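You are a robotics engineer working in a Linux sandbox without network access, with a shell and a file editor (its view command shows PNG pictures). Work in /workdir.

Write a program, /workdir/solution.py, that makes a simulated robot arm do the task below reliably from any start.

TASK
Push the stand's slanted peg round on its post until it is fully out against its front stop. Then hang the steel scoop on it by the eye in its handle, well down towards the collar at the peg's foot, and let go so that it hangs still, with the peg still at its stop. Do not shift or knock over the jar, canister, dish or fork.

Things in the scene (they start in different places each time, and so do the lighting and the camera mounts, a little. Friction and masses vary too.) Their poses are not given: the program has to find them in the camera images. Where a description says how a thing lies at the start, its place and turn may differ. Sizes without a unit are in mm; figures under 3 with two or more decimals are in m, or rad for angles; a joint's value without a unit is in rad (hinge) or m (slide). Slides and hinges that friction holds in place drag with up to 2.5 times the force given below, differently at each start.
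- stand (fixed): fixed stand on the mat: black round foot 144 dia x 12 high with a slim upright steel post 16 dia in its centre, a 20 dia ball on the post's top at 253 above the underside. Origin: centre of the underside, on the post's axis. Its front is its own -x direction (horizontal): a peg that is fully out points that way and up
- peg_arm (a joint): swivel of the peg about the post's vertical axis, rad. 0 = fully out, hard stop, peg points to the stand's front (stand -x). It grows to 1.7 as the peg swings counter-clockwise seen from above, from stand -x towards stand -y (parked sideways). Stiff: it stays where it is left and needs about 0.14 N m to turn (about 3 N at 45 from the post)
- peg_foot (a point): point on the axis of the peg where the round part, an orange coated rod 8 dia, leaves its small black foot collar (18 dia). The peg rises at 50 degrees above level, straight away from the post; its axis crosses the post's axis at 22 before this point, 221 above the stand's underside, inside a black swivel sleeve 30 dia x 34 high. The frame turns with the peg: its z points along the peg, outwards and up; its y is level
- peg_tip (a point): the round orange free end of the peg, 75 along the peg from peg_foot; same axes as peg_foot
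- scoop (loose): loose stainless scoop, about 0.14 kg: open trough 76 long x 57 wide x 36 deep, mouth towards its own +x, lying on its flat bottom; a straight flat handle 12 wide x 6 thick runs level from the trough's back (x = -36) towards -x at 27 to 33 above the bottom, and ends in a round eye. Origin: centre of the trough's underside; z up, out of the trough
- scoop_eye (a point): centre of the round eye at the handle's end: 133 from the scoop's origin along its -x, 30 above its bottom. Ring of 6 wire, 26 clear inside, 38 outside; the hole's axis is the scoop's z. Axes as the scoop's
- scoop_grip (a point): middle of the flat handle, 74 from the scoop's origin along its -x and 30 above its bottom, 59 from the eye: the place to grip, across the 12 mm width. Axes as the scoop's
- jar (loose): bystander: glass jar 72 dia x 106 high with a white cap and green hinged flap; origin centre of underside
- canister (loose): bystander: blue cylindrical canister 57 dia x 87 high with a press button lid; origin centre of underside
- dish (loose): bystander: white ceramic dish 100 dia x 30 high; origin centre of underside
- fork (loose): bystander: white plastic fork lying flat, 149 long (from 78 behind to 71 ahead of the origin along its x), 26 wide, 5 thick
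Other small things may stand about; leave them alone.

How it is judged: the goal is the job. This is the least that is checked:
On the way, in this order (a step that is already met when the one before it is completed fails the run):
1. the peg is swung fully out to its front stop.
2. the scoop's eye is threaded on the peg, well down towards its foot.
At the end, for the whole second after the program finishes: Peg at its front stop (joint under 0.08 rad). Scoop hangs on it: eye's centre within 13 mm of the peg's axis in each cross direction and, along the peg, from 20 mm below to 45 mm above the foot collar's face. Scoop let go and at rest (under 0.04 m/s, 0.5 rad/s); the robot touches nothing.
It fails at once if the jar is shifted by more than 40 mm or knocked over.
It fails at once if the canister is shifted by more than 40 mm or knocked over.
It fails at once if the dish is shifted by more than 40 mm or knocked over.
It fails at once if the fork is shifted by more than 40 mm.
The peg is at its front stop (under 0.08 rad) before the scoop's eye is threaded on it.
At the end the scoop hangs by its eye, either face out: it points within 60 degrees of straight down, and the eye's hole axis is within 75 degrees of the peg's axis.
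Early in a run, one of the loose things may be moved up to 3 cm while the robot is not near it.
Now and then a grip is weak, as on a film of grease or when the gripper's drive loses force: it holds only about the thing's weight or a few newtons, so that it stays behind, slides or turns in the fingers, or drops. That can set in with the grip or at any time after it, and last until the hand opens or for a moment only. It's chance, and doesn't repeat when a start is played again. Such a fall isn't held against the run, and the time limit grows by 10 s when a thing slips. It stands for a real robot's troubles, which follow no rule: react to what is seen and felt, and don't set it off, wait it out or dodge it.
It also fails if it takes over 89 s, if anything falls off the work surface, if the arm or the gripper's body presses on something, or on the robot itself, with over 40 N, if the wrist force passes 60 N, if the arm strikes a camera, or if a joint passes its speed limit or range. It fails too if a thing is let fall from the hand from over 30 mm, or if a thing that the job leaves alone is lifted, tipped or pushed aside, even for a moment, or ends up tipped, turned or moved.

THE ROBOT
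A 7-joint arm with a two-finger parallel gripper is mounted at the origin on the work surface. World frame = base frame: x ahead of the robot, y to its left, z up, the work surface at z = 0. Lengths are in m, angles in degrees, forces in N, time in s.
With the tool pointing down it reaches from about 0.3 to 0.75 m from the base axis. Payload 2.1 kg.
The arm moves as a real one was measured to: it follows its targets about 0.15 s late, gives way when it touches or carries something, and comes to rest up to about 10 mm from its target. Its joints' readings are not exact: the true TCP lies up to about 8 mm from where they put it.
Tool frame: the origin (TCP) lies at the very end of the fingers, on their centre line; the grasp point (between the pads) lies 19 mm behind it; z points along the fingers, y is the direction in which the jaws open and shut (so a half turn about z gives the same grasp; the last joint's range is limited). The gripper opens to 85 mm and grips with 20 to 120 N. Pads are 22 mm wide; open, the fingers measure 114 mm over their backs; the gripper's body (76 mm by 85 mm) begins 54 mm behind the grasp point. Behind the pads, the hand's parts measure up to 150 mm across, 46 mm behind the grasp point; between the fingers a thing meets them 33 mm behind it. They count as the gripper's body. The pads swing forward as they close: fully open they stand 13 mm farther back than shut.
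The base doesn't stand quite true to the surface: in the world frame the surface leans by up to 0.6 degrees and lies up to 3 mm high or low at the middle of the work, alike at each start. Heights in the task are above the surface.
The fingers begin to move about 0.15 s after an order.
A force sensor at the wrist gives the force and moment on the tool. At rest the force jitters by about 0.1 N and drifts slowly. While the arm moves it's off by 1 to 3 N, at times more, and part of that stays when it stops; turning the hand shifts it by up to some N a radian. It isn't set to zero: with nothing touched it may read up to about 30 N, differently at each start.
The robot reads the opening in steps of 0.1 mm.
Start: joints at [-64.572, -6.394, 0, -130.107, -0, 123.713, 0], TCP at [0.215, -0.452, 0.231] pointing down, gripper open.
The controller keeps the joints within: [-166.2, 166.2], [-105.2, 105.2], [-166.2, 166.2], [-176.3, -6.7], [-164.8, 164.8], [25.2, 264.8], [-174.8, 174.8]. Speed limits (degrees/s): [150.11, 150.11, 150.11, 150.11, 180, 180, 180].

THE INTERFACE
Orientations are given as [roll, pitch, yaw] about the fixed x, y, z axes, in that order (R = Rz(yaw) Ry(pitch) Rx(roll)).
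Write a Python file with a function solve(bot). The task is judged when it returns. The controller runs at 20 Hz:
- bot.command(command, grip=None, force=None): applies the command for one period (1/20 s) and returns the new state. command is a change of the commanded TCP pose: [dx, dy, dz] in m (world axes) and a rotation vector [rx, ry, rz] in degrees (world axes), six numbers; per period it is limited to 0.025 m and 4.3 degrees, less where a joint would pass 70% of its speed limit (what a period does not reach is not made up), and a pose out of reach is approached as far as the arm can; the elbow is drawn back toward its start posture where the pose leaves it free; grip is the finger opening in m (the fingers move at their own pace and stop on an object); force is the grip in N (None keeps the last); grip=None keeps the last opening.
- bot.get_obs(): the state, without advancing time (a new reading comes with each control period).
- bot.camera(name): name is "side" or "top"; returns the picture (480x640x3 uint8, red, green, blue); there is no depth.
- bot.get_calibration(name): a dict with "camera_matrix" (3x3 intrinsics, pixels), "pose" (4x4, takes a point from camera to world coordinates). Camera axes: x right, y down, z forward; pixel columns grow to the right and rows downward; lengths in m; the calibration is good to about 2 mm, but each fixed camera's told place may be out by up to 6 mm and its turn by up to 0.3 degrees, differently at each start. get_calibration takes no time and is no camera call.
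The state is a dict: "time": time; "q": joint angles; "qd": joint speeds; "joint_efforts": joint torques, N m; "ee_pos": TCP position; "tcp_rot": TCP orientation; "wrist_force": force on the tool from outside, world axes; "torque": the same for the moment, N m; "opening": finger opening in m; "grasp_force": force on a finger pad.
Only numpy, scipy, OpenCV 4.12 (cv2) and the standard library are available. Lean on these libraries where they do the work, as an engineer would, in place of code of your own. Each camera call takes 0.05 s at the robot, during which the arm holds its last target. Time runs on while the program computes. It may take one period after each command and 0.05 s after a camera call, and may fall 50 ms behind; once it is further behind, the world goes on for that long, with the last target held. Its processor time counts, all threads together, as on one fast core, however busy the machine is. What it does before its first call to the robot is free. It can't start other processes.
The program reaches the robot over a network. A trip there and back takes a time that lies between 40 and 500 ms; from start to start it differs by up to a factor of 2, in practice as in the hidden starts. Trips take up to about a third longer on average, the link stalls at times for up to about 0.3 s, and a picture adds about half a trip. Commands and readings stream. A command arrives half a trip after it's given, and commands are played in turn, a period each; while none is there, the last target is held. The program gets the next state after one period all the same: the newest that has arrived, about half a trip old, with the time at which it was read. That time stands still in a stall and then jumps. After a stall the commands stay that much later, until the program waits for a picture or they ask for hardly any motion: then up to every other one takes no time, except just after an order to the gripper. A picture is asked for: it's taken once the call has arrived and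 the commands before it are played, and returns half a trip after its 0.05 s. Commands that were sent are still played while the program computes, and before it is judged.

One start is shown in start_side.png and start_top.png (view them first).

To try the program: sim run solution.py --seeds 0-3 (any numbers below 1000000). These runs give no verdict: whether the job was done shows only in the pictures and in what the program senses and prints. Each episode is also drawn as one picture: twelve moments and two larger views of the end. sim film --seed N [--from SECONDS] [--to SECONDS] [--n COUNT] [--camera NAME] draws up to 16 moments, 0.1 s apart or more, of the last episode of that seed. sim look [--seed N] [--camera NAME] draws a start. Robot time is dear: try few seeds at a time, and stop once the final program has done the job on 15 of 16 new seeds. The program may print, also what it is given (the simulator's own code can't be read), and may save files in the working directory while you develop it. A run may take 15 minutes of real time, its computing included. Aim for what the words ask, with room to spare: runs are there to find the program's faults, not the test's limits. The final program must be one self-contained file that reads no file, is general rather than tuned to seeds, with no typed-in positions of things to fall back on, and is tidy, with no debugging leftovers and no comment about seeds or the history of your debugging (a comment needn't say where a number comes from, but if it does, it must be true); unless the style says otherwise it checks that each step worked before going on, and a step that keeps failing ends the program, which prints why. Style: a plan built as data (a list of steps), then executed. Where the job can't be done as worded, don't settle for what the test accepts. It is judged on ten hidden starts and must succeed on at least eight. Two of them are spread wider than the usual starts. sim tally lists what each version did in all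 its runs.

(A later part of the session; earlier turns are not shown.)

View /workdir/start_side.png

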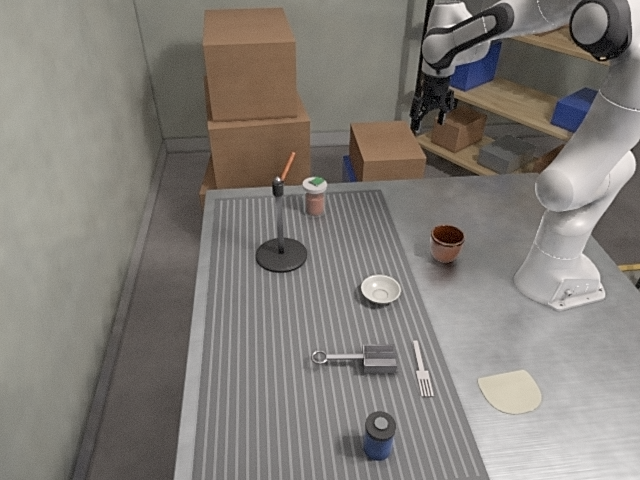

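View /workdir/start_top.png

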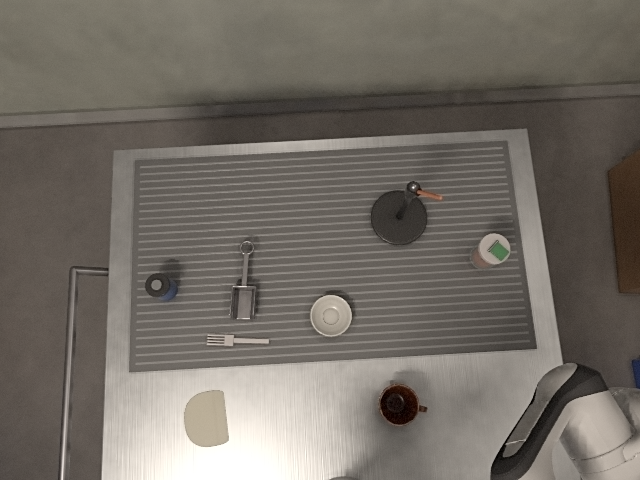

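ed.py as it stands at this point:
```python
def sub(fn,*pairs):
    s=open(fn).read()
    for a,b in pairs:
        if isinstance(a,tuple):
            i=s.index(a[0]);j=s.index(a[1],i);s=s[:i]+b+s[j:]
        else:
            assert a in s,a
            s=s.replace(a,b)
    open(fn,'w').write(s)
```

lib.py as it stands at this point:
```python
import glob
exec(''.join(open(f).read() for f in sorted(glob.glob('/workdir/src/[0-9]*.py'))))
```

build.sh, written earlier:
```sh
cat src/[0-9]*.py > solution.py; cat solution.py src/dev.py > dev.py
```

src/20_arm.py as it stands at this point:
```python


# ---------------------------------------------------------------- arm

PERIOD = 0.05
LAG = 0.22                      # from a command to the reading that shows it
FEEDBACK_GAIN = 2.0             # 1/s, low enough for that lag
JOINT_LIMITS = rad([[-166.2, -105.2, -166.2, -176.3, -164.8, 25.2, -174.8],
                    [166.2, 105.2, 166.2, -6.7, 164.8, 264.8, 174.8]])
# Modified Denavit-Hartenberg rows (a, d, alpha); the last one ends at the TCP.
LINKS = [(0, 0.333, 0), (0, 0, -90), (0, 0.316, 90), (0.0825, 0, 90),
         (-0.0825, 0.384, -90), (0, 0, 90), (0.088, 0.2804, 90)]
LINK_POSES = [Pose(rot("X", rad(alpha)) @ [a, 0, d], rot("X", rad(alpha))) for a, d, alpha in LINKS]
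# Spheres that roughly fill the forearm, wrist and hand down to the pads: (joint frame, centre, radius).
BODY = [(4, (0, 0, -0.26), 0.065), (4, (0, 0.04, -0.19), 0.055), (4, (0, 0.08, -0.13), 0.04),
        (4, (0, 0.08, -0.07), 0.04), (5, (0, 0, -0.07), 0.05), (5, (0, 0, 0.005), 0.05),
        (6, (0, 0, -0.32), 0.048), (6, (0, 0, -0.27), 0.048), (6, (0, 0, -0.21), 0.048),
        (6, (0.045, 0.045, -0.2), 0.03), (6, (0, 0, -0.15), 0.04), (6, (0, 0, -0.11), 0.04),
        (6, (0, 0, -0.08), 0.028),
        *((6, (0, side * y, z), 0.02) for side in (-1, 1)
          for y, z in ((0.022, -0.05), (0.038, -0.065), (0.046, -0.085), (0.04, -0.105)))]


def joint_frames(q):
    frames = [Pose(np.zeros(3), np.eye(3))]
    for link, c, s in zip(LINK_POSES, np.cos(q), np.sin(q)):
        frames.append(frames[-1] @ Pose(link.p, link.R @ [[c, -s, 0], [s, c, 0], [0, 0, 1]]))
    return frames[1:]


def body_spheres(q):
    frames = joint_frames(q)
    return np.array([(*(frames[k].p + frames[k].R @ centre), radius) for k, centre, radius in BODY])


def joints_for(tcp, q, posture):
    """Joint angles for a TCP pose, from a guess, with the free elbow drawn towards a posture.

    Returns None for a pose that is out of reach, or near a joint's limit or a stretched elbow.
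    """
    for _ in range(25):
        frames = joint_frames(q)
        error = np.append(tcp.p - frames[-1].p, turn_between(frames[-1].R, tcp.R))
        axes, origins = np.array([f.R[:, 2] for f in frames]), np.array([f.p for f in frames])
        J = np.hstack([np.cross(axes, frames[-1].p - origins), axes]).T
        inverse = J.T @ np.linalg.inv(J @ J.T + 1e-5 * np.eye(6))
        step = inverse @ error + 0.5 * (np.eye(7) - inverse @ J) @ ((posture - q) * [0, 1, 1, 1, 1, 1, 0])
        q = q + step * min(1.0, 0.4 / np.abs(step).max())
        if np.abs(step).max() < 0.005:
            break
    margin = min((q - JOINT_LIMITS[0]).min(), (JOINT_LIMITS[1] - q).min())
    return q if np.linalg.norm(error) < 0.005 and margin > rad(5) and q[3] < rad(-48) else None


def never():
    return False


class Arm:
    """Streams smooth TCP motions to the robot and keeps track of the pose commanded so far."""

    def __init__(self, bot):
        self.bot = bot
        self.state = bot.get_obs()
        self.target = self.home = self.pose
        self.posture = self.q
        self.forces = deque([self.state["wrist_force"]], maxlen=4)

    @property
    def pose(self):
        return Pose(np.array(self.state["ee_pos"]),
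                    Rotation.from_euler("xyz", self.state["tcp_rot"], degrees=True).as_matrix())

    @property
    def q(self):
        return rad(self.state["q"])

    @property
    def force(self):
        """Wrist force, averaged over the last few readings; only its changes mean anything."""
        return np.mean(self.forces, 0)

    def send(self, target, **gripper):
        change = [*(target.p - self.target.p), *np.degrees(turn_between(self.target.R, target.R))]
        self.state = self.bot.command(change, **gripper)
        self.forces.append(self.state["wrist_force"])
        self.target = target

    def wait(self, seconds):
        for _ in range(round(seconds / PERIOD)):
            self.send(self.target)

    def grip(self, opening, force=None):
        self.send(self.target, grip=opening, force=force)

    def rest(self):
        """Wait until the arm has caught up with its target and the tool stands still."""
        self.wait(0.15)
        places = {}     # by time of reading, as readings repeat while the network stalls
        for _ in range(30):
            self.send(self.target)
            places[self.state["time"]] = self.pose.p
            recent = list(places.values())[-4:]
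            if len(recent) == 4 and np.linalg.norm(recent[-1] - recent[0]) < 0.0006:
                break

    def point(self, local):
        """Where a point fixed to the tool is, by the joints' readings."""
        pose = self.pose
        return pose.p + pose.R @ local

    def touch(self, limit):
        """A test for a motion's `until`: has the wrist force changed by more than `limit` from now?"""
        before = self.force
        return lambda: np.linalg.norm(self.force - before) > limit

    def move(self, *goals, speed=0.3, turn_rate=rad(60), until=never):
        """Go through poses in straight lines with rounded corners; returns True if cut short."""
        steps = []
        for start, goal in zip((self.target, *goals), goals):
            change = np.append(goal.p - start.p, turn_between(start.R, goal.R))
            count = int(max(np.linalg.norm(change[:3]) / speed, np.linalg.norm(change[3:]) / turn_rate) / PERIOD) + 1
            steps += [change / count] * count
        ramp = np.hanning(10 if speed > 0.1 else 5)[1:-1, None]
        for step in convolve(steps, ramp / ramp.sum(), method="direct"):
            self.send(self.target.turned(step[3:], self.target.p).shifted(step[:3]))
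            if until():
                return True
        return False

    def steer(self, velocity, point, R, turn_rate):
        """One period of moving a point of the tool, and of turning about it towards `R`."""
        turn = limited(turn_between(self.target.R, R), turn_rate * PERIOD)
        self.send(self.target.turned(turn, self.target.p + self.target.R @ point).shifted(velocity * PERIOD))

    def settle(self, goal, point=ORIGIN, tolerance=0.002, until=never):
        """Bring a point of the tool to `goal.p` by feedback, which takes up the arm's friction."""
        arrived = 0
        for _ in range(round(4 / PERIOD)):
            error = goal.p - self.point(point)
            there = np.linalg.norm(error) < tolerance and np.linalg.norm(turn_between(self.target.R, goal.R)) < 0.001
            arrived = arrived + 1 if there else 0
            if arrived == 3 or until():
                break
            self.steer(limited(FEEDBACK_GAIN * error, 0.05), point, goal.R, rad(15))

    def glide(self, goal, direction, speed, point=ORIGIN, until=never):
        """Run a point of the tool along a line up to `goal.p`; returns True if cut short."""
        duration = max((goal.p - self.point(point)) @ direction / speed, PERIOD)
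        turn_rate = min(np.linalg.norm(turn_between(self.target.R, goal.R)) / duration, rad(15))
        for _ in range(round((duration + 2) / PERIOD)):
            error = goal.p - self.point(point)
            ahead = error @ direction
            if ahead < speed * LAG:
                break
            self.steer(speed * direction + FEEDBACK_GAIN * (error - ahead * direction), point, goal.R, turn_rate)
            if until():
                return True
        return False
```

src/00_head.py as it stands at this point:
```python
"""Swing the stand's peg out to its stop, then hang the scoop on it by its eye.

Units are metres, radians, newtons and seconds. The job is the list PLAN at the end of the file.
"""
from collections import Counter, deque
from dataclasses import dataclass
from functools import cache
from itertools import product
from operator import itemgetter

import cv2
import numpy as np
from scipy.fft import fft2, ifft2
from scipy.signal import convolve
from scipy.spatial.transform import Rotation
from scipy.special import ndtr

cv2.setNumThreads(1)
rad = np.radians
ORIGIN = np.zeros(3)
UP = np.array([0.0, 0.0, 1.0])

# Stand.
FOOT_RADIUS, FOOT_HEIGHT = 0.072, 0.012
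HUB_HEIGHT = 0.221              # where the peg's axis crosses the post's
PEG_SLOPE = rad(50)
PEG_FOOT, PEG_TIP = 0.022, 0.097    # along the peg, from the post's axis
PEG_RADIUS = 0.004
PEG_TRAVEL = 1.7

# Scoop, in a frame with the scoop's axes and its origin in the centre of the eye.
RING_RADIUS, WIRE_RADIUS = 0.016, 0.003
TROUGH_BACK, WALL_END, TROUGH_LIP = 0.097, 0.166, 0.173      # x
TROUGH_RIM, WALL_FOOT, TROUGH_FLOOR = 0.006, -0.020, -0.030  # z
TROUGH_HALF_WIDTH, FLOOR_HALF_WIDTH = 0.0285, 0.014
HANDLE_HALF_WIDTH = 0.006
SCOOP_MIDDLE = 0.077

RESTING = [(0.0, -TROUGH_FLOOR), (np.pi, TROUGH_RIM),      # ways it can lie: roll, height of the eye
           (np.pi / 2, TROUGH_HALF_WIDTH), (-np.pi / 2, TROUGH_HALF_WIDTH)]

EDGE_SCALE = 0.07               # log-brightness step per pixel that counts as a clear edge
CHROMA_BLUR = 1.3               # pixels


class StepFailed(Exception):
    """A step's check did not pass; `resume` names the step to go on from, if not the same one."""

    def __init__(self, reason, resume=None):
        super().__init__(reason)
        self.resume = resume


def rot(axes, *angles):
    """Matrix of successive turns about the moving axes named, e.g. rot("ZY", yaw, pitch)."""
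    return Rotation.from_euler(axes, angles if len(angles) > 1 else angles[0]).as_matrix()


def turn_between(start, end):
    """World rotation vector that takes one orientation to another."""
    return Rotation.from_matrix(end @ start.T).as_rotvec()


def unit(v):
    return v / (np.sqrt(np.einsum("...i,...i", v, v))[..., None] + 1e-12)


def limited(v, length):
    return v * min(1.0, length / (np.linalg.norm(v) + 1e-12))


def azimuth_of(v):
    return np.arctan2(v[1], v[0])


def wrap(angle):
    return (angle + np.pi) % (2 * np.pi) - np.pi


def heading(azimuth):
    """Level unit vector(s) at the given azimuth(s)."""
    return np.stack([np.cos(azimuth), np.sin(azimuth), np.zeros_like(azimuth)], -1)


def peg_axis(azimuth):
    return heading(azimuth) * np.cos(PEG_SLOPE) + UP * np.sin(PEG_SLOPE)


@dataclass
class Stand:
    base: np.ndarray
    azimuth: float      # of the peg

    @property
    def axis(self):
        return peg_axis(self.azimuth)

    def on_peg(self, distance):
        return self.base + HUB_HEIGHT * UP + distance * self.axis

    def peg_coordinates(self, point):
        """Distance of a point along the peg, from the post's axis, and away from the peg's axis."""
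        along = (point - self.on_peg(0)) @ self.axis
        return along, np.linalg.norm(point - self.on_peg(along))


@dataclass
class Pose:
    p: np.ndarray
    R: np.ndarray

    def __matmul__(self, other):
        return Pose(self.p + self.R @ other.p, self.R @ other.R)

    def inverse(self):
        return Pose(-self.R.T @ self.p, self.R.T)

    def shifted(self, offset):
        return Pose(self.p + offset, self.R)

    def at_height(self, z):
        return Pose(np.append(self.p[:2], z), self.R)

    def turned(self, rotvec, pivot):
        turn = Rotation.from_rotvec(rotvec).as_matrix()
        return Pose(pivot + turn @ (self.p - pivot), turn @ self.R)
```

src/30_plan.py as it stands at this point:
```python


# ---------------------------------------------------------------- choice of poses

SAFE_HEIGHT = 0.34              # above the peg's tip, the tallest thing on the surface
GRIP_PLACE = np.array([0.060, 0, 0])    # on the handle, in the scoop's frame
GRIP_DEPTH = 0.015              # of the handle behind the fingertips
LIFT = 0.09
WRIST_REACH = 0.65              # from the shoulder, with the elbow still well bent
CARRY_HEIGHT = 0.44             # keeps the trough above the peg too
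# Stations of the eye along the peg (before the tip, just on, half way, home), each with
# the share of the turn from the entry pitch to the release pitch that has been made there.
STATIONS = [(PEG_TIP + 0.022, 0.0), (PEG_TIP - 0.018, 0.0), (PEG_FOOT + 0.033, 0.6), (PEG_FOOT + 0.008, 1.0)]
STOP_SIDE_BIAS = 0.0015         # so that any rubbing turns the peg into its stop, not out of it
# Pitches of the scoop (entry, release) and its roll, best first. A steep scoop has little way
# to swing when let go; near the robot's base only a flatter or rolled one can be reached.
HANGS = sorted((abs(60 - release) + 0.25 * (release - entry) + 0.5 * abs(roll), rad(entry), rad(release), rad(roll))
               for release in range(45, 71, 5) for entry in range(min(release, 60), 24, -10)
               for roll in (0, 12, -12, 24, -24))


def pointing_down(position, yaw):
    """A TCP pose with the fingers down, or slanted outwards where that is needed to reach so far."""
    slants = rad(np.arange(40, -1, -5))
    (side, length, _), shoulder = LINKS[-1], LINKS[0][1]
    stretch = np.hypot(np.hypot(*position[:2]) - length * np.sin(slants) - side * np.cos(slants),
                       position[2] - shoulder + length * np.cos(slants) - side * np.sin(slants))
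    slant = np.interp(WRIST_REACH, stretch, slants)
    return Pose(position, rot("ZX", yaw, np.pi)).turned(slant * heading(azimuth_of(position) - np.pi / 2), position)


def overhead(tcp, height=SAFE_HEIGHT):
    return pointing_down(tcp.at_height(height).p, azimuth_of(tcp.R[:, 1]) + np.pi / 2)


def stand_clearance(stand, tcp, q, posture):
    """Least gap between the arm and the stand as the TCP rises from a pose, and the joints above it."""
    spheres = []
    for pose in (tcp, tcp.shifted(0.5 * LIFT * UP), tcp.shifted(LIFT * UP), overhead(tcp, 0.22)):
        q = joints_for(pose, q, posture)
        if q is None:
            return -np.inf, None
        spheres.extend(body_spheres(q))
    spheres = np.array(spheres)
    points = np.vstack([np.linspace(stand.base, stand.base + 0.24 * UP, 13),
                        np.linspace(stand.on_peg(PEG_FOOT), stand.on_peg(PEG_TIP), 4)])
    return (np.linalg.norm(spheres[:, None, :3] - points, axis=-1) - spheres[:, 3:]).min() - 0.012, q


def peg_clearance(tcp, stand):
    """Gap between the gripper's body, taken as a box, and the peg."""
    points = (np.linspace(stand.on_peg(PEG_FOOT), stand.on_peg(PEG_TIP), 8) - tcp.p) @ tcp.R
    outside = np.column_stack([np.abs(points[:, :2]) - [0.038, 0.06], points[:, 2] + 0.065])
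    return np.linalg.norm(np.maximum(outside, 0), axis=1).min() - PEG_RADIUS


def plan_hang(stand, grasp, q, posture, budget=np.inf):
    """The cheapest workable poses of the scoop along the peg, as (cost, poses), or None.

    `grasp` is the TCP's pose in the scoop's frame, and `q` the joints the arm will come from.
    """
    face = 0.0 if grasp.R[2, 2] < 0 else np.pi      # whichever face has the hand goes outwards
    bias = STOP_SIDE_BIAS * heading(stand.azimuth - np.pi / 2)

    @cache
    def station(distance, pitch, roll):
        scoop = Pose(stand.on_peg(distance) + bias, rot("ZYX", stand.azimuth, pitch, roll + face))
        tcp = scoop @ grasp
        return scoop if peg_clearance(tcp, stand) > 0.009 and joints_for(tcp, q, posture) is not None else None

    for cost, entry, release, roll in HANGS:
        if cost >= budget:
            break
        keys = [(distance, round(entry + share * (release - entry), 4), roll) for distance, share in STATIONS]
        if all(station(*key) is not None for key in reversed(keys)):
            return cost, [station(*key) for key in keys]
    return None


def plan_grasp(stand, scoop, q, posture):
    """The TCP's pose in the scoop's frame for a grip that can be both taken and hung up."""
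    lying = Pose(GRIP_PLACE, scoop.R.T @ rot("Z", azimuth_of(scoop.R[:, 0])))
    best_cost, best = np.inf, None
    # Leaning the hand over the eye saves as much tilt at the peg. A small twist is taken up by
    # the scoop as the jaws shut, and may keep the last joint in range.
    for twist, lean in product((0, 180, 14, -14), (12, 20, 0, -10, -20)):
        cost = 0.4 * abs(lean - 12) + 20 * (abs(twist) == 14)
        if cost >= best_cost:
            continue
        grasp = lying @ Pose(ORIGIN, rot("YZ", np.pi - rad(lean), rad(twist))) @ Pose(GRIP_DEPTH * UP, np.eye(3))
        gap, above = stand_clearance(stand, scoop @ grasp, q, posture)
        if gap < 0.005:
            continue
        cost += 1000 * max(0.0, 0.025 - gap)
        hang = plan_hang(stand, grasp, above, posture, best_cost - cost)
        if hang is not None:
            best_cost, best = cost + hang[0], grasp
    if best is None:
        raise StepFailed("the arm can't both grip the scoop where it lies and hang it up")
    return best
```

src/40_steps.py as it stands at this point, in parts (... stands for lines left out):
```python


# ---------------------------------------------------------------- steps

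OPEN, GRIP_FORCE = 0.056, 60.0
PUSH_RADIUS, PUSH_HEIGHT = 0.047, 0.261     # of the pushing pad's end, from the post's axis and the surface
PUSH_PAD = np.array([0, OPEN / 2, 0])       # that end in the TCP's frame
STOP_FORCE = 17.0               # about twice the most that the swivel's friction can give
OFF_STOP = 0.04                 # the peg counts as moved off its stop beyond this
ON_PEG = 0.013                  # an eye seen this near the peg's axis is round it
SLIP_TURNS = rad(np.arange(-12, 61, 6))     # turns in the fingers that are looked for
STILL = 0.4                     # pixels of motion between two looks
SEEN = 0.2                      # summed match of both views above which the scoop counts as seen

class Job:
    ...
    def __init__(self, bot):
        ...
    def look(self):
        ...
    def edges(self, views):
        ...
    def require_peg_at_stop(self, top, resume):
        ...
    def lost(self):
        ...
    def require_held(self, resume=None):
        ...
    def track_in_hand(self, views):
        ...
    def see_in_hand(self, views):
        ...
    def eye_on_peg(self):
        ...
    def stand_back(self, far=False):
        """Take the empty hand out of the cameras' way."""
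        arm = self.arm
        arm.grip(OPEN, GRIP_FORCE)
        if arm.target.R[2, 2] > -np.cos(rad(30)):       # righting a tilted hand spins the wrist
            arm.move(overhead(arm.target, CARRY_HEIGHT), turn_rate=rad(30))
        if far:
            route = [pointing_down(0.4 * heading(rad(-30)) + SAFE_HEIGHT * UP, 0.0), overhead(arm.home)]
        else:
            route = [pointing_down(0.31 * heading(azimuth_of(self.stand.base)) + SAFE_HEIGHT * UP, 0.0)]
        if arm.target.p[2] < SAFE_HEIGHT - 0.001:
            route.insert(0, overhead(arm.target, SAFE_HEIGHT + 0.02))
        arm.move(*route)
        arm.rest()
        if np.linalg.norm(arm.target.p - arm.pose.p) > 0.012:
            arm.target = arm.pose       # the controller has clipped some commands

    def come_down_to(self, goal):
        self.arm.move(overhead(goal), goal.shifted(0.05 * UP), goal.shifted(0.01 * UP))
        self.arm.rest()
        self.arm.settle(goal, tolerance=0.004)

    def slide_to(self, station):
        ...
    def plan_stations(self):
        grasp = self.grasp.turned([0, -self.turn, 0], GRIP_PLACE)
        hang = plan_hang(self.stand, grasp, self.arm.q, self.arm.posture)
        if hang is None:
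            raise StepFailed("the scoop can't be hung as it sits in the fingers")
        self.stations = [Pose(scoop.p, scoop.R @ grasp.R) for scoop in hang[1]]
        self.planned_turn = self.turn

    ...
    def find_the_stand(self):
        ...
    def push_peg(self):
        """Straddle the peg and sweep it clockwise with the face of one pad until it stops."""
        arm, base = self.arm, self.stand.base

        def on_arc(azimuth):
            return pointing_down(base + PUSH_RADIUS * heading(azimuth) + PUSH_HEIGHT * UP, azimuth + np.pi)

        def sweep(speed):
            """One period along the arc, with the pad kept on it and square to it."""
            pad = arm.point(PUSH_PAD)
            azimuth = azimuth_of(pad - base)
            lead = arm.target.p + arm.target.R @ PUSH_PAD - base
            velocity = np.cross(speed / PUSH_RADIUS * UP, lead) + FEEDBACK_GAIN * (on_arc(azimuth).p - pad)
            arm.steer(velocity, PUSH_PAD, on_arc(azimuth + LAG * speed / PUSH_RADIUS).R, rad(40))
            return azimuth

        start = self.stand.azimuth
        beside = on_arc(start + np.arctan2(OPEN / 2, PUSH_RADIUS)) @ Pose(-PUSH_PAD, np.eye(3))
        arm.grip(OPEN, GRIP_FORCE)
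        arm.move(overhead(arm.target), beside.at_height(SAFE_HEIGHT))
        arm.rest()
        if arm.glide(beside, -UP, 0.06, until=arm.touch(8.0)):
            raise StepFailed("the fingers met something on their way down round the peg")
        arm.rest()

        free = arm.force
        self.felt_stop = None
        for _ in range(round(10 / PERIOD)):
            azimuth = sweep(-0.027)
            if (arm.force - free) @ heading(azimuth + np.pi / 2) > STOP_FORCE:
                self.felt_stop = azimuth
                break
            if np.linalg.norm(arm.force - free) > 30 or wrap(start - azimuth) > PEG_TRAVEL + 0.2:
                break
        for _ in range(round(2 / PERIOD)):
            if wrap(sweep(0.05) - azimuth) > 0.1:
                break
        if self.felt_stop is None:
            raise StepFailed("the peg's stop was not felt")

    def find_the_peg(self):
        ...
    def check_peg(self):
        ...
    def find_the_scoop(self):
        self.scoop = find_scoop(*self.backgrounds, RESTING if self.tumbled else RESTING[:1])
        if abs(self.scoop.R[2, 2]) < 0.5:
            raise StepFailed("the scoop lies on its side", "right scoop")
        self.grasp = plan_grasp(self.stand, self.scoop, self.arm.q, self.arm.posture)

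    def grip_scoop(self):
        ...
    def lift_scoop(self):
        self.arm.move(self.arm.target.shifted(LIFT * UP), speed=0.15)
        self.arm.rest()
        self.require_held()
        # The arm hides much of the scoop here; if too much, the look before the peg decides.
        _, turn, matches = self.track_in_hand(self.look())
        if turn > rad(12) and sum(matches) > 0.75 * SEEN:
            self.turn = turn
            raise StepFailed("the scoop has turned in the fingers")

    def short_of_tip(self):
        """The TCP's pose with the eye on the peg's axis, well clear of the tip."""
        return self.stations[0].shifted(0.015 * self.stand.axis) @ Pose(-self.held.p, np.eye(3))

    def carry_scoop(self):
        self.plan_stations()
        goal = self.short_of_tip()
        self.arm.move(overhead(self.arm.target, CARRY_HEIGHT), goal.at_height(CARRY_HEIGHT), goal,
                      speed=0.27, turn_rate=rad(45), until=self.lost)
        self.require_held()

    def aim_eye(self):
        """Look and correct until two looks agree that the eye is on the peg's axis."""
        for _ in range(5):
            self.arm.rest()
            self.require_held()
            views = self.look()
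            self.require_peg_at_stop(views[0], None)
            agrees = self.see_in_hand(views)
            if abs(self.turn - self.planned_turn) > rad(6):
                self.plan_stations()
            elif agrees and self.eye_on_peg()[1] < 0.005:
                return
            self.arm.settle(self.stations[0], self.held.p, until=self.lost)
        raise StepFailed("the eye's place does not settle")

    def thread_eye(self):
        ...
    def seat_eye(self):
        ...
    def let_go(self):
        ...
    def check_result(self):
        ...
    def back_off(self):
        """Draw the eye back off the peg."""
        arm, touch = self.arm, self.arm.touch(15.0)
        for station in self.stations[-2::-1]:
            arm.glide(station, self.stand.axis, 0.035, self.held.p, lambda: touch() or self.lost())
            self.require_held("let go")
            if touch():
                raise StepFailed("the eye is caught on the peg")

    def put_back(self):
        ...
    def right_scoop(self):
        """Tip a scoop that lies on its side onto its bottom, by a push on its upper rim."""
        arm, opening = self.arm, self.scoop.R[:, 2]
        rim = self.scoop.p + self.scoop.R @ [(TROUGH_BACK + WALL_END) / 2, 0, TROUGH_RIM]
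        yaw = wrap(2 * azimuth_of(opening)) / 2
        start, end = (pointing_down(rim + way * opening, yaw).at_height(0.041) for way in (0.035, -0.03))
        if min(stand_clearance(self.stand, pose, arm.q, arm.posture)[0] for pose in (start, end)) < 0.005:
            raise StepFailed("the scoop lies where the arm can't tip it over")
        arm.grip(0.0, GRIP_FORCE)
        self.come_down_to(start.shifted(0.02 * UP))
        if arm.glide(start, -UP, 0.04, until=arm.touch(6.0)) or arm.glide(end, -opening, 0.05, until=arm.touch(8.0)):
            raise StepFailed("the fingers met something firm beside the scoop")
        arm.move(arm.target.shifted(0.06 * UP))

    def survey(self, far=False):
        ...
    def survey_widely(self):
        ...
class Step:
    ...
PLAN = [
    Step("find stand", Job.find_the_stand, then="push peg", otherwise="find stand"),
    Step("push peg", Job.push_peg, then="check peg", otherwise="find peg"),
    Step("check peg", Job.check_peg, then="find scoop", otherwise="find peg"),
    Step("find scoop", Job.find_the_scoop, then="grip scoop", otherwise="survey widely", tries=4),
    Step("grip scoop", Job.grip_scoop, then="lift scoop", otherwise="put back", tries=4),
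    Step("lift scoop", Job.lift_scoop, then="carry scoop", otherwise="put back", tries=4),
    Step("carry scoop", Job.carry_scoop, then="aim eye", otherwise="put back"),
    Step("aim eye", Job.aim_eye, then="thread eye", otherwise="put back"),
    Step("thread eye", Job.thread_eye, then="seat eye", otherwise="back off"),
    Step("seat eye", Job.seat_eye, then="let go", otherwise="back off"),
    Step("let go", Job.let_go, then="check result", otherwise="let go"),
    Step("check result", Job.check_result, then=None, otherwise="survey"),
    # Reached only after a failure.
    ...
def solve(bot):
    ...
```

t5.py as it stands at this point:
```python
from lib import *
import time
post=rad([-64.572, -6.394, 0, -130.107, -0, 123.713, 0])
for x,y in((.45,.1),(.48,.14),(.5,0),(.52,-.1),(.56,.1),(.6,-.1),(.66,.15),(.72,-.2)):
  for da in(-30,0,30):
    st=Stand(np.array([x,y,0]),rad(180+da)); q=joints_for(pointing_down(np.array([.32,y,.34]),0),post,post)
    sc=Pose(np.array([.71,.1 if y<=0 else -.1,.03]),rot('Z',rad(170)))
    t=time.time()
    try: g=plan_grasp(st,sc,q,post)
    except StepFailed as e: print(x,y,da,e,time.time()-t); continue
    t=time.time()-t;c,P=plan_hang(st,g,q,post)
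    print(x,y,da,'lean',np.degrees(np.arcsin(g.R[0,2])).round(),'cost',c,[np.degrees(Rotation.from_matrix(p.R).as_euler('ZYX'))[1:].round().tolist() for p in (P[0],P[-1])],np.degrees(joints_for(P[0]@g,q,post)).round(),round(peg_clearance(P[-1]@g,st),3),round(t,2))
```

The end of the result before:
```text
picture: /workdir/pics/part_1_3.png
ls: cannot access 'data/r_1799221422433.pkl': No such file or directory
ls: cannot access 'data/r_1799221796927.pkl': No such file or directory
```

```bash
cd /workdir; python - <<'E'
from ed import sub
sub('src/20_arm.py',
("def never():",'''def yaw_of(tcp):
    return azimuth_of(tcp.R[:, 1]) + np.pi / 2


def twist_of(tcp):
    """Roughly the last joint's angle, for a hand that points downwards."""
    return wrap(azimuth_of(tcp.p) - yaw_of(tcp))


def legs(start, goal):
    """The way between two poses, in two halves if the short turn would pass the last joint's limit."""
    turn = azimuth_of(goal.p) - azimuth_of(start.p) - (twist_of(goal) - twist_of(start))
    if abs(turn) < rad(160):
        return [(start, goal)]
    middle = Pose((start.p + goal.p) / 2, rot("Z", turn / 2) @ start.R)
    return [(start, middle), (middle, goal)]


def never():'''),
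("        for start, goal in zip((self.target, *goals), goals):\n","        for start, goal in chain(*map(legs, (self.target, *goals), goals)):\n"),
("turn_rate=rad(60)","turn_rate=rad(70)"),
("    def point(self",'''    def arrive(self):
        """Come to rest in free space, and check that the arm is where it was sent."""
        self.rest()
        pose = self.pose
        distance = np.linalg.norm(self.target.p - pose.p)
        angle = np.linalg.norm(turn_between(pose.R, self.target.R))
        if distance > 0.018 or angle > rad(5):      # more than friction explains: commands were clipped
            self.target = pose
        if distance > 0.04 or angle > rad(15):
            raise StepFailed("the arm did not get where it was sent")

    def point(self'''))
sub('src/00_head.py',("import product","import chain, product"))
sub('src/30_plan.py',("azimuth_of(tcp.R[:, 1]) + np.pi / 2)","yaw_of(tcp))"))
sub('src/40_steps.py',
("PUSH_PAD = np.array([0, OPEN / 2, 0])       # that end in the TCP's frame\n",""),("PUSH_PAD","pad_end"),
("        arm, base = self.arm, self.stand.base\n","""        arm, base, start = self.arm, self.stand.base, self.stand.azimuth
        # Of the two pads, use the one that keeps the last joint near the middle of its range.
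        side = np.sign(np.cos(start - rad(35) - azimuth_of(base))) or 1.0
        pad_end, half_turn = np.array([0, -side * OPEN / 2, 0]), np.pi * (side < 0)
"""),("azimuth + np.pi)","azimuth + half_turn)"),("        start = self.stand.azimuth\n",""),
("beside.at_height(SAFE_HEIGHT))\n        arm.rest()","overhead(beside))\n        arm.arrive()"),
("""        arm.rest()
        if np.linalg.norm(arm.target.p - arm.pose.p) > 0.012:
            arm.target = arm.pose       # the controller has clipped some commands
""","        arm.arrive()\n"),
("goal.shifted(0.01 * UP))\n        self.arm.rest()","goal.shifted(0.01 * UP))\n        self.arm.arrive()"),
("until=self.lost)\n        self.require_held()\n","until=self.lost)\n        self.require_held()\n        self.arm.arrive()\n"),
("""            self.arm.rest()
            self.require_held()
            views = self.look()""","""            self.require_held()
            views = self.look()"""),
("            self.arm.settle(self.stations[0], self.held.p, until=self.lost)\n","            self.arm.settle(self.stations[0], self.held.p, until=self.lost)\n            self.arm.rest()\n"),
("""                raise StepFailed("the eye is caught on the peg")
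""","""                raise StepFailed("the eye is caught on the peg")
        arm.rest()
"""))
E
sh build.sh
cat > mock.py <<'E'
# kinematic stand-in for the controller: checks routes for joint limits, speeds and stand clearance
import lib,sys
from lib import *
from multiprocessing import Pool
POST=rad([-64.572, -6.394, 0, -130.107, -0, 123.713, 0])
class Bot:
    def __init__(s,st,stop): s.q=POST.copy();s.T=joint_frames(s.q)[-1];s.t=0;s.st=st;s.stop=stop;s.rec={};s.tag='';s.open=.085;s.F=np.zeros(3);s.job=None
    def get_obs(s):
        T=joint_frames(s.q)[-1]
        return dict(time=s.t,q=np.degrees(s.q),ee_pos=T.p,tcp_rot=Rotation.from_matrix(T.R).as_euler('xyz',degrees=True),wrist_force=s.F,opening=s.open,grasp_force=60)
    def command(s,c,grip=None,force=None):
        c=np.array(c);s.T=s.T.turned(rad(c[3:]),s.T.p).shifted(c[:3]);q0=s.q.copy();s.t+=.05
        if grip is not None: s.open=max(grip,.0105)
        for k in range(2):
            fr=joint_frames(s.q);e=np.append(s.T.p-fr[-1].p,turn_between(fr[-1].R,s.T.R));ax=np.array([f.R[:,2] for f in fr]);o=np.array([f.p for f in fr])
            J=np.hstack([np.cross(ax,fr[-1].p-o),ax]).T;I=J.T@np.linalg.inv(J@J.T+1e-5*np.eye(6))
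            s.q=s.q+I@e+(k==0)*.025*(np.eye(7)-I@J)@((POST-s.q)*[0,1,1,1,1,1,0])
        m=np.degrees(np.minimum(s.q-JOINT_LIMITS[0],JOINT_LIMITS[1]-s.q));v=(np.abs(np.degrees(s.q-q0))/.05/[150,150,150,150,180,180,180]).max()
        gap=1
        if s.tag not in('push','thread','letgo'):
            sp=body_spheres(s.q);P=np.vstack([np.linspace(s.st.base,s.st.base+.24*UP,13),np.linspace(s.st.on_peg(.02),s.st.on_peg(.097),4)])
            if s.tag!='back': gap=(np.linalg.norm(sp[:,None,:3]-P,axis=-1)-sp[:,3:]).min()-.01
        r=s.rec.setdefault(s.tag,[99,0,0,1]);
        if m.min()<r[0]: r[0],r[1]=m.min(),m.argmin()+1
        r[2]=max(r[2],v);r[3]=min(r[3],gap)
        s.F=np.zeros(3)
        if s.tag=='push':
            T=s.T
            if T.p[2]<.28:
              az=max(wrap(azimuth_of(T.p+T.R[:,1]*k*.028-s.st.base)-s.stop) for k in(-1,1))
              if az<0: s.F=heading(s.stop+np.pi/2)*min(-az*100,25)
        return s.get_obs()
def one(seed):
    r=np.random.default_rng(seed);sg=r.choice([-1,1]);base=np.array([r.uniform(.46,.70),sg*r.uniform(0.01,.24),0]);stop=rad(180+r.uniform(-32,32))
    sc=Pose(np.array([r.uniform(.57,.77),-sg*r.uniform(-.02,.31),.03]),rot('Z',rad(180+r.uniform(-55,55))))
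    if np.linalg.norm((sc.p+.1*sc.R[:,0]-base)[:2])<.135: return
    b=Bot(Stand(base,stop),stop);j=Job(b);j.stand=Stand(base,stop+r.uniform(.8,1.65));j.scoop=sc;msg=''
    try:
        b.tag='push';j.push_peg();j.stand=Stand(base,stop);b.tag='back';j.stand_back()
        b.tag='grip';j.grasp=plan_grasp(j.stand,sc,j.arm.q,j.arm.posture);j.grip_scoop();j.arm.move(j.arm.target.shifted(LIFT*UP),speed=.15)
        b.tag='carry';j.carry_scoop();j.arm.wait(.5);j.arm.settle(j.stations[0],j.held.p);j.arm.wait(1.5)
        if seed%2:
            b.tag='putback';j.turn=rad(30);j.put_back();b.tag='survey';j.stand_back()
        else:
            b.tag='thread';[j.slide_to(x) for x in j.stations[1:]];j.arm.wait(1.5);b.tag='letgo';j.let_go();b.tag='survey';j.stand_back();j.stand_back(True)
    except StepFailed as e: msg=b.tag+': '+str(e)
    bad={k:np.round(v,3).tolist() for k,v in b.rec.items() if v[0]<2.5 or v[2]>.66 or v[3]<.004}
    if bad or msg: return seed,base[:2].round(2),round(np.degrees(stop)),sc.p[:2].round(2),round(np.degrees(azimuth_of(sc.R[:,0]))),msg,bad
    return ''
if __name__=='__main__':
    R=Pool(4).map(one,range(int(sys.argv[1])));R=[r for r in R if r is not None];print(len(R),'cases')
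    for r in R:
        if r: print(*r)
E
time python mock.py 240
```

```text
221 cases
6 [ 0.54 -0.09] 172 [0.77 0.19] -161  {'survey': [11.107, 4.0, 0.692, 0.05]}
8 [0.7  0.08] 198 [ 0.74 -0.11] 173  {'carry': [32.334, 4.0, 0.909, 0.045], 'survey': [29.353, 4.0, 1.199, 0.041]}
21 [ 0.61 -0.17] 154 [0.7 0.3] 172  {'carry': [14.403, 4.0, 1.111, 0.045]}
34 [ 0.67 -0.07] 190 [0.67 0.24] -138  {'carry': [22.788, 4.0, 0.684, 0.045], 'survey': [23.092, 4.0, 0.7, 0.041]}
46 [0.48 0.07] 188 [ 0.76 -0.01] -166  {'thread': [1.602, 4.0, 0.247, 1.0], 'letgo': [0.589, 4.0, 0.383, 1.0]}
50 [0.66 0.14] 210 [ 0.62 -0.19] 132  {'survey': [29.335, 4.0, 0.784, 0.041]}
62 [ 0.64 -0.19] 166 [0.71 0.29] -179  {'survey': [20.372, 4.0, 1.045, 0.041]}
75 [0.5  0.16] 192 [ 0.76 -0.23] -133  {'carry': [-10.194, 4.0, 0.557, 0.05], 'putback': [-9.042, 4.0, 0.552, 0.048]}
76 [0.7  0.17] 194 [ 0.59 -0.08] -173  {'carry': [26.524, 4.0, 0.708, 0.045], 'survey': [28.055, 4.0, 1.845, 0.041]}
78 [0.68 0.13] 202 [ 0.64 -0.17] 167  {'carry': [29.906, 4.0, 1.036, 0.045], 'survey': [29.342, 4.0, 1.283, 0.041]}
84 [0.68 0.18] 205 [ 0.62 -0.22] -164  {'carry': [32.154, 4.0, 0.931, 0.045], 'survey': [29.182, 4.0, 1.424, 0.041]}
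94 [ 0.65 -0.18] 151 [0.64 0.07] -173  {'carry': [24.629, 4.0, 0.875, 0.045], 'survey': [23.007, 4.0, 0.771, 0.041]}
95 [ 0.68 -0.06] 172 [0.65 0.14] 143  {'carry': [20.891, 4.0, 0.91, 0.045]}
96 [0.64 0.14] 179 [ 0.68 -0.21] 135  {'survey': [18.497, 4.0, 0.717, 0.041]}
98 [ 0.66 -0.03] 167 [0.59 0.1 ] 156  {'carry': [20.786, 4.0, 1.117, 0.045], 'survey': [8.174, 7.0, 0.885, 0.041]}
112 [ 0.66 -0.19] 149 [0.59 0.14] -144  {'carry': [31.308, 4.0, 0.733, 0.045], 'survey': [29.371, 4.0, 0.974, 0.041]}
119 [ 0.64 -0.2 ] 157 [ 0.72 -0.01] -173  {'carry': [18.206, 4.0, 0.713, 0.045]}
124 [0.65 0.23] 196 [ 0.7  -0.29] 145  {'survey': [-5203.353, 7.0, 585.995, 0.041]}
132 [0.65 0.18] 204 [ 0.74 -0.18] -176  {'carry': [22.421, 4.0, 1.526, 0.045], 'survey': [22.912, 4.0, 1.189, 0.041]}
136 [0.48 0.04] 172 [ 0.74 -0.15] -131  {'carry': [1.209, 4.0, 0.552, 0.042]}
138 [0.65 0.14] 208 [ 0.74 -0.18] -164  {'survey': [29.337, 4.0, 0.889, 0.041]}
157 [ 0.67 -0.1 ] 161 [0.64 0.28] 128  {'carry': [28.859, 4.0, 0.786, 0.045], 'putback': [30.656, 4.0, 0.732, 0.044]}
162 [0.52 0.16] 200 [ 0.57 -0.18] 152  {'survey': [9.512, 4.0, 0.68, 0.05]}
170 [0.69 0.21] 210 [ 0.61 -0.3 ] 128  {'carry': [37.143, 4.0, 0.684, 0.045], 'survey': [29.082, 4.0, 1.082, 0.041]}
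174 [ 0.66 -0.22] 174 [0.59 0.16] -128  {'carry': [26.45, 4.0, 0.859, 0.045], 'survey': [26.963, 4.0, 0.881, 0.041]}
180 [ 0.62 -0.14] 161 [0.61 0.15] 158  {'carry': [13.842, 4.0, 0.805, 0.045], 'survey': [15.104, 4.0, 1.022, 0.041]}
191 [ 0.65 -0.03] 174 [0.69 0.21] 157  {'carry': [15.688, 4.0, 0.709, 0.045]}
194 [0.67 0.07] 179 [ 0.66 -0.3 ] 158  {'survey': [21.733, 4.0, 1.309, 0.041]}
198 [ 0.66 -0.03] 184 [0.73 0.28] 175  {'survey': [19.127, 4.0, 1.198, 0.041]}
218 [0.6  0.19] 189 [ 0.6  -0.07] 148  {'survey': [14.777, 4.0, 0.775, 0.041]}
220 [0.5  0.22] 207 [ 0.64 -0.23] -171  {'survey': [10.748, 4.0, 0.688, 0.05]}
230 [0.58 0.22] 212 [ 0.65 -0.29] -126  {'carry': [20.009, 4.0, 0.839, 0.045], 'survey': [22.67, 4.0, 1.119, 0.041]}
236 [0.54 0.22] 195 [ 0.65 -0.18] 137  {'letgo': [9.26, 4.0, 0.789, 1.0]}
238 [0.66 0.23] 186 [ 0.74 -0.2 ] -164  {'carry': [26.879, 4.0, 0.687, 0.045], 'survey': [28.51, 4.0, 0.876, 0.041]}

real	2m10.024s
user	7m33.505s
sys	0m0.749s
```

```bash
cd /workdir; python - <<'E'
from ed import sub
sub('src/20_arm.py',
(("def joints_for","def yaw_of"),'''def follow(tcp, q, posture):
    """One period of the controller: a least-squares step to a pose, the free elbow drawn to a posture."""
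    frames = joint_frames(q)
    error = np.append(tcp.p - frames[-1].p, turn_between(frames[-1].R, tcp.R))
    axes, origins = np.array([f.R[:, 2] for f in frames]), np.array([f.p for f in frames])
    J = np.hstack([np.cross(axes, frames[-1].p - origins), axes]).T
    inverse = J.T @ np.linalg.inv(J @ J.T + 1e-5 * np.eye(6))
    return inverse @ error + (np.eye(7) - inverse @ J) @ (ELBOW_PULL * (posture - q)), np.linalg.norm(error)


def joints_for(tcp, q, posture):
    """Joint angles for a TCP pose coming from `q`; None if it is out of reach or nearly so."""
    for _ in range(30):
        step, error = follow(tcp, q, posture)
        if error < 0.003:
            margin = min((q - JOINT_LIMITS[0]).min(), (JOINT_LIMITS[1] - q).min())
            return q if margin > rad(6) and q[3] < STRETCHED_ELBOW else None
        q = q + limited(step, 0.4)
    return None


'''),
("# Modified Denavit","JOINT_PACE = 0.45 * rad([150, 150, 150, 150, 180, 180, 180])    # below where the controller clips\nSTRETCHED_ELBOW = rad(-48)\nELBOW_PULL = 0.025 * np.array([0, 1, 1, 1, 1, 1, 0])            # per period, fitted to logged motions\n# Modified Denavit"),
("""        for step in convolve(steps, ramp / ramp.sum(), method="direct"):
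            self.send(self.target.turned(step[3:], self.target.p).shifted(step[:3]))
            if until():
                return True
""","""        q = self.q
        for step in convolve(steps, ramp / ramp.sum(), method="direct"):
            # Where a joint would have to hurry, the step is spread over several periods.
            needed, _ = follow(self.target.stepped(step), q, self.posture)
            periods = min(int((np.abs(needed) / JOINT_PACE).max() / PERIOD) + 1, 6)
            for _ in range(periods):
                self.send(self.target.stepped(step / periods))
                q = q + limited(follow(self.target, q, self.posture)[0], 0.2)
                if until():
                    return True
"""))
sub('src/00_head.py',("    def turned(self",'''    def stepped(self, step):
        """Moved by three lengths and turned on the spot by a rotation vector."""
        return self.turned(step[3:], self.p).shifted(step[:3])

    def turned(self'''))
sub('src/40_steps.py',("self.stations[0].shifted(0.015 * self.stand.axis)","self.stations[0].shifted(0.012 * self.stand.axis)"))
sub('mock.py',("        m=np.degrees","        assert np.abs(s.q).max()<10\n        m=np.degrees"),("except StepFailed as e","except (StepFailed,AssertionError) as e"))
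E
sh build.sh; time python mock.py 240; python t5.py | cut -c1-140
```

```text
221 cases
22 [0.51 0.03] 190 [ 0.66 -0.31] -141  {'thread': [0.539, 4.0, 0.212, 1.0], 'letgo': [-0.187, 4.0, 0.279, 1.0], 'survey': [2.4, 7.0, 0.364, 0.05]}
26 [0.52 0.03] 194 [ 0.73 -0.16] -165  {'carry': [-9.719, 4.0, 0.445, 0.052], 'thread': [-9.338, 4.0, 0.178, 1.0], 'letgo': [-9.443, 4.0, 0.445, 1.0], 'survey': [-9.444, 4.0, 0.433, 0.048]}
27 [ 0.54 -0.04] 169 [0.76 0.24] 126  {'carry': [-2.639, 4.0, 0.446, 0.045], 'putback': [-2.636, 4.0, 0.419, 0.044]}
44 [0.52 0.1 ] 210 [ 0.6  -0.26] 143  {'carry': [0.95, 4.0, 0.417, 0.045], 'thread': [1.011, 4.0, 0.085, 1.0], 'letgo': [0.112, 4.0, 0.287, 1.0], 'survey': [0.132, 4.0, 0.385, 0.041]}
46 [0.48 0.07] 188 [ 0.76 -0.01] -166  {'thread': [1.608, 4.0, 0.248, 1.0], 'letgo': [0.59, 4.0, 0.383, 1.0]}
75 [0.5  0.16] 192 [ 0.76 -0.23] -133  {'carry': [-5.578, 4.0, 0.465, 0.043], 'putback': [-5.579, 4.0, 0.379, 0.042]}
76 [0.7  0.17] 194 [ 0.59 -0.08] -173  {'survey': [28.055, 4.0, 0.736, 0.041]}
124 [0.65 0.23] 196 [ 0.7  -0.29] 145 survey:  {'survey': [-184.226, 3.0, 36.255, 0.041]}
178 [0.47 0.01] 197 [ 0.63 -0.18] -147  {'letgo': [2.007, 4.0, 0.436, 1.0]}
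195 [ 0.48 -0.19] 167 [0.69 0.04] 143  {'carry': [-3.57, 7.0, 0.257, 0.05], 'putback': [-3.642, 7.0, 0.236, 0.05]}
203 [ 0.54 -0.03] 163 [0.63 0.26] -167  {'carry': [0.628, 4.0, 0.44, 0.045], 'putback': [0.632, 4.0, 0.439, 0.044]}
220 [0.5  0.22] 207 [ 0.64 -0.23] -171  {'thread': [-4.309, 7.0, 0.182, 1.0], 'letgo': [-5.381, 7.0, 0.238, 1.0], 'survey': [-1.814, 7.0, 0.395, 0.05]}
0.45 0.1 -30 lean 12.0 cost 0.0 [[60.0, -0.0], [60.0, -0.0]] [ -17.  -77.   75. -166.   41.  140.   44.] 0.022 0.04
0.45 0.1 0 lean 20.0 cost 14.5 [[50.0, 24.0], [60.0, 24.0]] [ -17.  -70.   58. -166.   28.  129.   22.] 0.016 0.85
0.45 0.1 30 lean 12.0 cost 12.0 [[60.0, -24.0], [60.0, -24.0]] [   3.  -44.  -22. -170.   48.  132.  -92.] 0.023 0.39
0.48 0.14 -30 lean 12.0 cost 0.0 [[60.0, -0.0], [60.0, -0.0]] [ -25.  -72.   77. -158.   38.  142.   47.] 0.022 0.03
0.48 0.14 0 lean 20.0 cost 2.5 [[50.0, 0.0], [60.0, 0.0]] [ -10.  -57.   45. -169.   41.  144.   -1.] 0.014 0.41
0.48 0.14 30 lean 12.0 cost 8.5 [[50.0, -12.0], [60.0, -12.0]] [   3.  -45.   -1. -170.   49.  143.  -70.] 0.022 0.2
0.5 0 -30 lean 12.0 cost 2.5 [[50.0, 0.0], [60.0, -0.0]] [ -28.  -60.   58. -167.   36.  149.   26.] 0.022 0.09
0.5 0 0 lean 12.0 cost 16.0 [[35.0, -12.0], [55.0, -12.0]] [ -18.  -48.   12. -166.   35.  134.  -34.] 0.019 0.4
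0.5 0 30 lean 12.0 cost 2.5 [[50.0, 0.0], [60.0, 0.0]] [  -6.  -42.  -12. -168.   38.  148.  -76.] 0.022 0.06
0.52 -0.1 -30 lean 12.0 cost 2.5 [[50.0, 0.0], [60.0, -0.0]] [ -34.  -48.   46. -170.   31.  162.   13.] 0.022 0.29
0.52 -0.1 0 lean 20.0 cost 2.5 [[50.0, 0.0], [60.0, 0.0]] [ -23.  -40.   10. -167.   31.  153.  -38.] 0.014 0.25
0.52 -0.1 30 lean 12.0 cost 0.0 [[60.0, 0.0], [60.0, 0.0]] [  -2.  -29.  -32. -157.   52.  145. -104.] 0.022 0.06
0.56 0.1 -30 lean 12.0 cost 0.0 [[60.0, -0.0], [60.0, -0.0]] [ -41.  -59.   79. -154.   34.  156.   42.] 0.022 0.05
0.56 0.1 0 lean 12.0 cost 0.0 [[60.0, 0.0], [60.0, 0.0]] [  -5.  -26.   37. -169.   48.  193.  -16.] 0.022 0.07
0.56 0.1 30 lean 12.0 cost 0.0 [[60.0, 0.0], [60.0, 0.0]] [  28.  -30.  -19. -161.   77.  172.  -98.] 0.022 0.07
0.6 -0.1 -30 lean 12.0 cost 0.0 [[60.0, -0.0], [60.0, -0.0]] [ -57.  -34.   67. -162.   26.  184.   20.] 0.022 0.06
0.6 -0.1 0 lean 12.0 cost 0.0 [[60.0, 0.0], [60.0, 0.0]] [  38.  -27.  -41. -162.   49.  196.  -61.] 0.022 0.05
0.6 -0.1 30 lean 12.0 cost 0.0 [[60.0, 0.0], [60.0, 0.0]] [  -3.  -13.  -25. -145.   65.  142. -109.] 0.022 0.06
0.66 0.15 -30 lean 12.0 cost 0.0 [[60.0, -0.0], [60.0, -0.0]] [ -63.  -54.   90. -134.   25.  157.   48.] 0.022 0.04
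0.66 0.15 0 lean 12.0 cost 0.0 [[60.0, 0.0], [60.0, 0.0]] [ -51.  -18.   76. -152.   31.  192.   -1.] 0.022 0.06
0.66 0.15 30 lean 12.0 cost 0.0 [[60.0, 0.0], [60.0, 0.0]] [  11.   -8.    2. -141.   91.  167. -103.] 0.022 0.05
0.72 -0.2 -30 lean 12.0 cost 0.0 [[60.0, -0.0], [60.0, -0.0]] [-111.  -20.   98. -140.   -6.  188.   33.] 0.022 0.04
0.72 -0.2 0 lean 12.0 cost 0.0 [[60.0, 0.0], [60.0, 0.0]] [ -16.    3.    2. -129.   87.  169.  -97.] 0.022 0.04
0.72 -0.2 30 lean 12.0 cost 0.0 [[60.0, 0.0], [60.0, 0.0]] [ -29.   13.   -3. -115.   65.  132. -106.] 0.022 0.04

real	2m34.043s
user	9m21.892s
sys	0m0.855s
```

```bash
cd /workdir; python - <<'E'
from ed import sub
import re
sub('src/20_arm.py',
(("def joints_for","def yaw_of"),''),
("def legs(",'''def joints_for(tcp, posture):
    """Joint angles for a TCP pose, reached with the elbow up; None if it is out of reach or nearly so."""
    q = np.array([azimuth_of(tcp.p), *posture[1:6], twist_of(tcp)])
    for _ in range(30):
        step, error = follow(tcp, q, posture)
        if error < 0.003:
            margin = min((q - JOINT_LIMITS[0]).min(), (JOINT_LIMITS[1] - q).min())
            return q if margin > rad(6) and q[3] < STRETCHED_ELBOW else None
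        q = q + limited(step, 0.3)
    return None


def legs('''))
sub('src/30_plan.py',("stand, tcp, q, posture","stand, tcp, posture"),(", and the joints above it.",";\n    -inf if the arm can't make that motion."),("joints_for(pose, q, posture)","joints_for(pose, posture)"),("-np.inf, None","-np.inf"),("0.012, q\n","0.012\n"),
("grasp, q, posture, budget","grasp, posture, budget"),(", and `q` the joints the arm will come from",""),
("        return scoop if peg_clearance(tcp, stand) > 0.009 and joints_for(tcp, q, posture) is not None else None\n","""        # Tilting the hand can add a quarter turn to the last joint, so it needs that much in hand.
        clear = abs(twist_of(tcp)) < rad(75) and peg_clearance(tcp, stand) > 0.009
        return scoop if clear and joints_for(tcp, posture) is not None else None
"""),("stand, scoop, q, posture","stand, scoop, posture"),("gap, above = stand_clearance(stand, scoop @ grasp, q, posture)","gap = stand_clearance(stand, scoop @ grasp, posture)"),("grasp, above, posture","grasp, posture"))
sub('src/40_steps.py',("self.arm.q, self.arm.posture","self.arm.posture"),("arm.q, arm.posture)[0]","arm.posture)"))
sub('mock.py',("j.arm.q,j.arm.posture","j.arm.posture"))
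sub('t5.py',(",q,post",",post"),(",post,post",",post"))
E
sh build.sh; time python mock.py 240; python t5.py | cut -c1-140
```

```text
221 cases
76 [0.7  0.17] 194 [ 0.59 -0.08] -173  {'survey': [28.055, 4.0, 0.736, 0.041]}
124 [0.65 0.23] 196 [ 0.7  -0.29] 145 survey:  {'survey': [-184.226, 3.0, 36.255, 0.041]}
0.45 0.1 -30 lean 12.0 cost 0.0 [[60.0, -0.0], [60.0, -0.0]] [  16.  -40.   29. -166.  -43.  138.  102.] 0.022 0.03
0.45 0.1 0 lean 12.0 cost 17.0 [[40.0, 24.0], [60.0, 24.0]] [  19.  -47.   19. -165.  -26.  126.   58.] 0.023 0.37
0.45 0.1 30 lean 12.0 cost 14.5 [[50.0, -24.0], [60.0, -24.0]] [   7.  -45.  -24. -167.   33.  129.  -75.] 0.023 0.35
0.48 0.14 -30 lean 12.0 cost 0.0 [[60.0, -0.0], [60.0, -0.0]] [  18.  -27.   27. -156.  -51.  135.  110.] 0.022 0.05
0.48 0.14 0 lean 12.0 cost 8.5 [[50.0, 12.0], [60.0, 12.0]] [  15.  -46.   20. -170.  -31.  149.   61.] 0.022 0.16
0.48 0.14 30 lean 12.0 cost 11.0 [[40.0, -12.0], [60.0, -12.0]] [  14.  -45.  -13. -166.   21.  139.  -46.] 0.022 0.23
0.5 0 -30 lean 12.0 cost 2.5 [[50.0, 0.0], [60.0, -0.0]] [   0.  -42.   19. -168.  -30.  151.   71.] 0.022 0.07
0.5 0 0 lean 12.0 cost 17.0 [[40.0, -24.0], [60.0, -24.0]] [   3.  -47.  -16. -168.   26.  141.  -39.] 0.023 0.69
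0.5 0 30 lean 12.0 cost 2.5 [[50.0, 0.0], [60.0, 0.0]] [   0.  -43.  -19. -168.   30.  151.  -70.] 0.022 0.09
0.52 -0.1 -30 lean 12.0 cost 5.0 [[40.0, 0.0], [60.0, -0.0]] [  -9.  -39.    9. -164.  -15.  149.   40.] 0.022 0.2
0.52 -0.1 0 lean 20.0 cost 2.5 [[50.0, 0.0], [60.0, 0.0]] [ -10.  -40.   -6. -168.   10.  157.  -24.] 0.014 0.26
0.52 -0.1 30 lean 12.0 cost 0.0 [[60.0, 0.0], [60.0, 0.0]] [  -6.  -28.  -28. -157.   55.  143. -106.] 0.022 0.04
0.56 0.1 -30 lean 12.0 cost 0.0 [[60.0, -0.0], [60.0, -0.0]] [   5.  -19.   25. -150.  -61.  142.  108.] 0.022 0.04
0.56 0.1 0 lean 12.0 cost 2.5 [[50.0, 0.0], [60.0, 0.0]] [   2.  -33.   12. -168.  -16.  172.   30.] 0.022 0.06
0.56 0.1 30 lean 12.0 cost 0.0 [[60.0, 0.0], [60.0, 0.0]] [  44.  -37.  -39. -167.   43.  182.  -71.] 0.022 0.05
0.6 -0.1 -30 lean 12.0 cost 0.0 [[60.0, -0.0], [60.0, -0.0]] [ -52.  -29.   44. -157.  -62.  180.   89.] 0.022 0.05
0.6 -0.1 0 lean 12.0 cost 0.0 [[60.0, 0.0], [60.0, 0.0]] [  29.  -25.  -39. -166.   22.  194.  -37.] 0.022 0.05
0.6 -0.1 30 lean 12.0 cost 0.0 [[60.0, 0.0], [60.0, 0.0]] [  -5.  -13.  -22. -145.   66.  142. -109.] 0.022 0.04
0.66 0.15 -30 lean 12.0 cost 0.0 [[60.0, -0.0], [60.0, -0.0]] [  18.    1.   13. -129.  -68.  135.  110.] 0.022 0.04
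0.66 0.15 0 lean 12.0 cost 0.0 [[60.0, 0.0], [60.0, 0.0]] [ -47.  -13.   55. -140.  -96.  182.  108.] 0.022 0.05
0.66 0.15 30 lean 12.0 cost 0.0 [[60.0, 0.0], [60.0, 0.0]] [  46.   -9.  -32. -141.   88.  172. -103.] 0.022 0.07
0.72 -0.2 -30 lean 12.0 cost 0.0 [[60.0, -0.0], [60.0, -0.0]] [ -25.    3.    8. -129.  -88.  170.   97.] 0.022 0.07
0.72 -0.2 0 lean 12.0 cost 0.0 [[60.0, 0.0], [60.0, 0.0]] [  -6.    3.   -8. -129.   88.  169.  -98.] 0.022 0.06
0.72 -0.2 30 lean 12.0 cost 0.0 [[60.0, 0.0], [60.0, 0.0]] [ -27.   13.   -5. -114.   65.  132. -106.] 0.022 0.05

real	2m31.546s
user	9m18.858s
sys	0m0.619s
```

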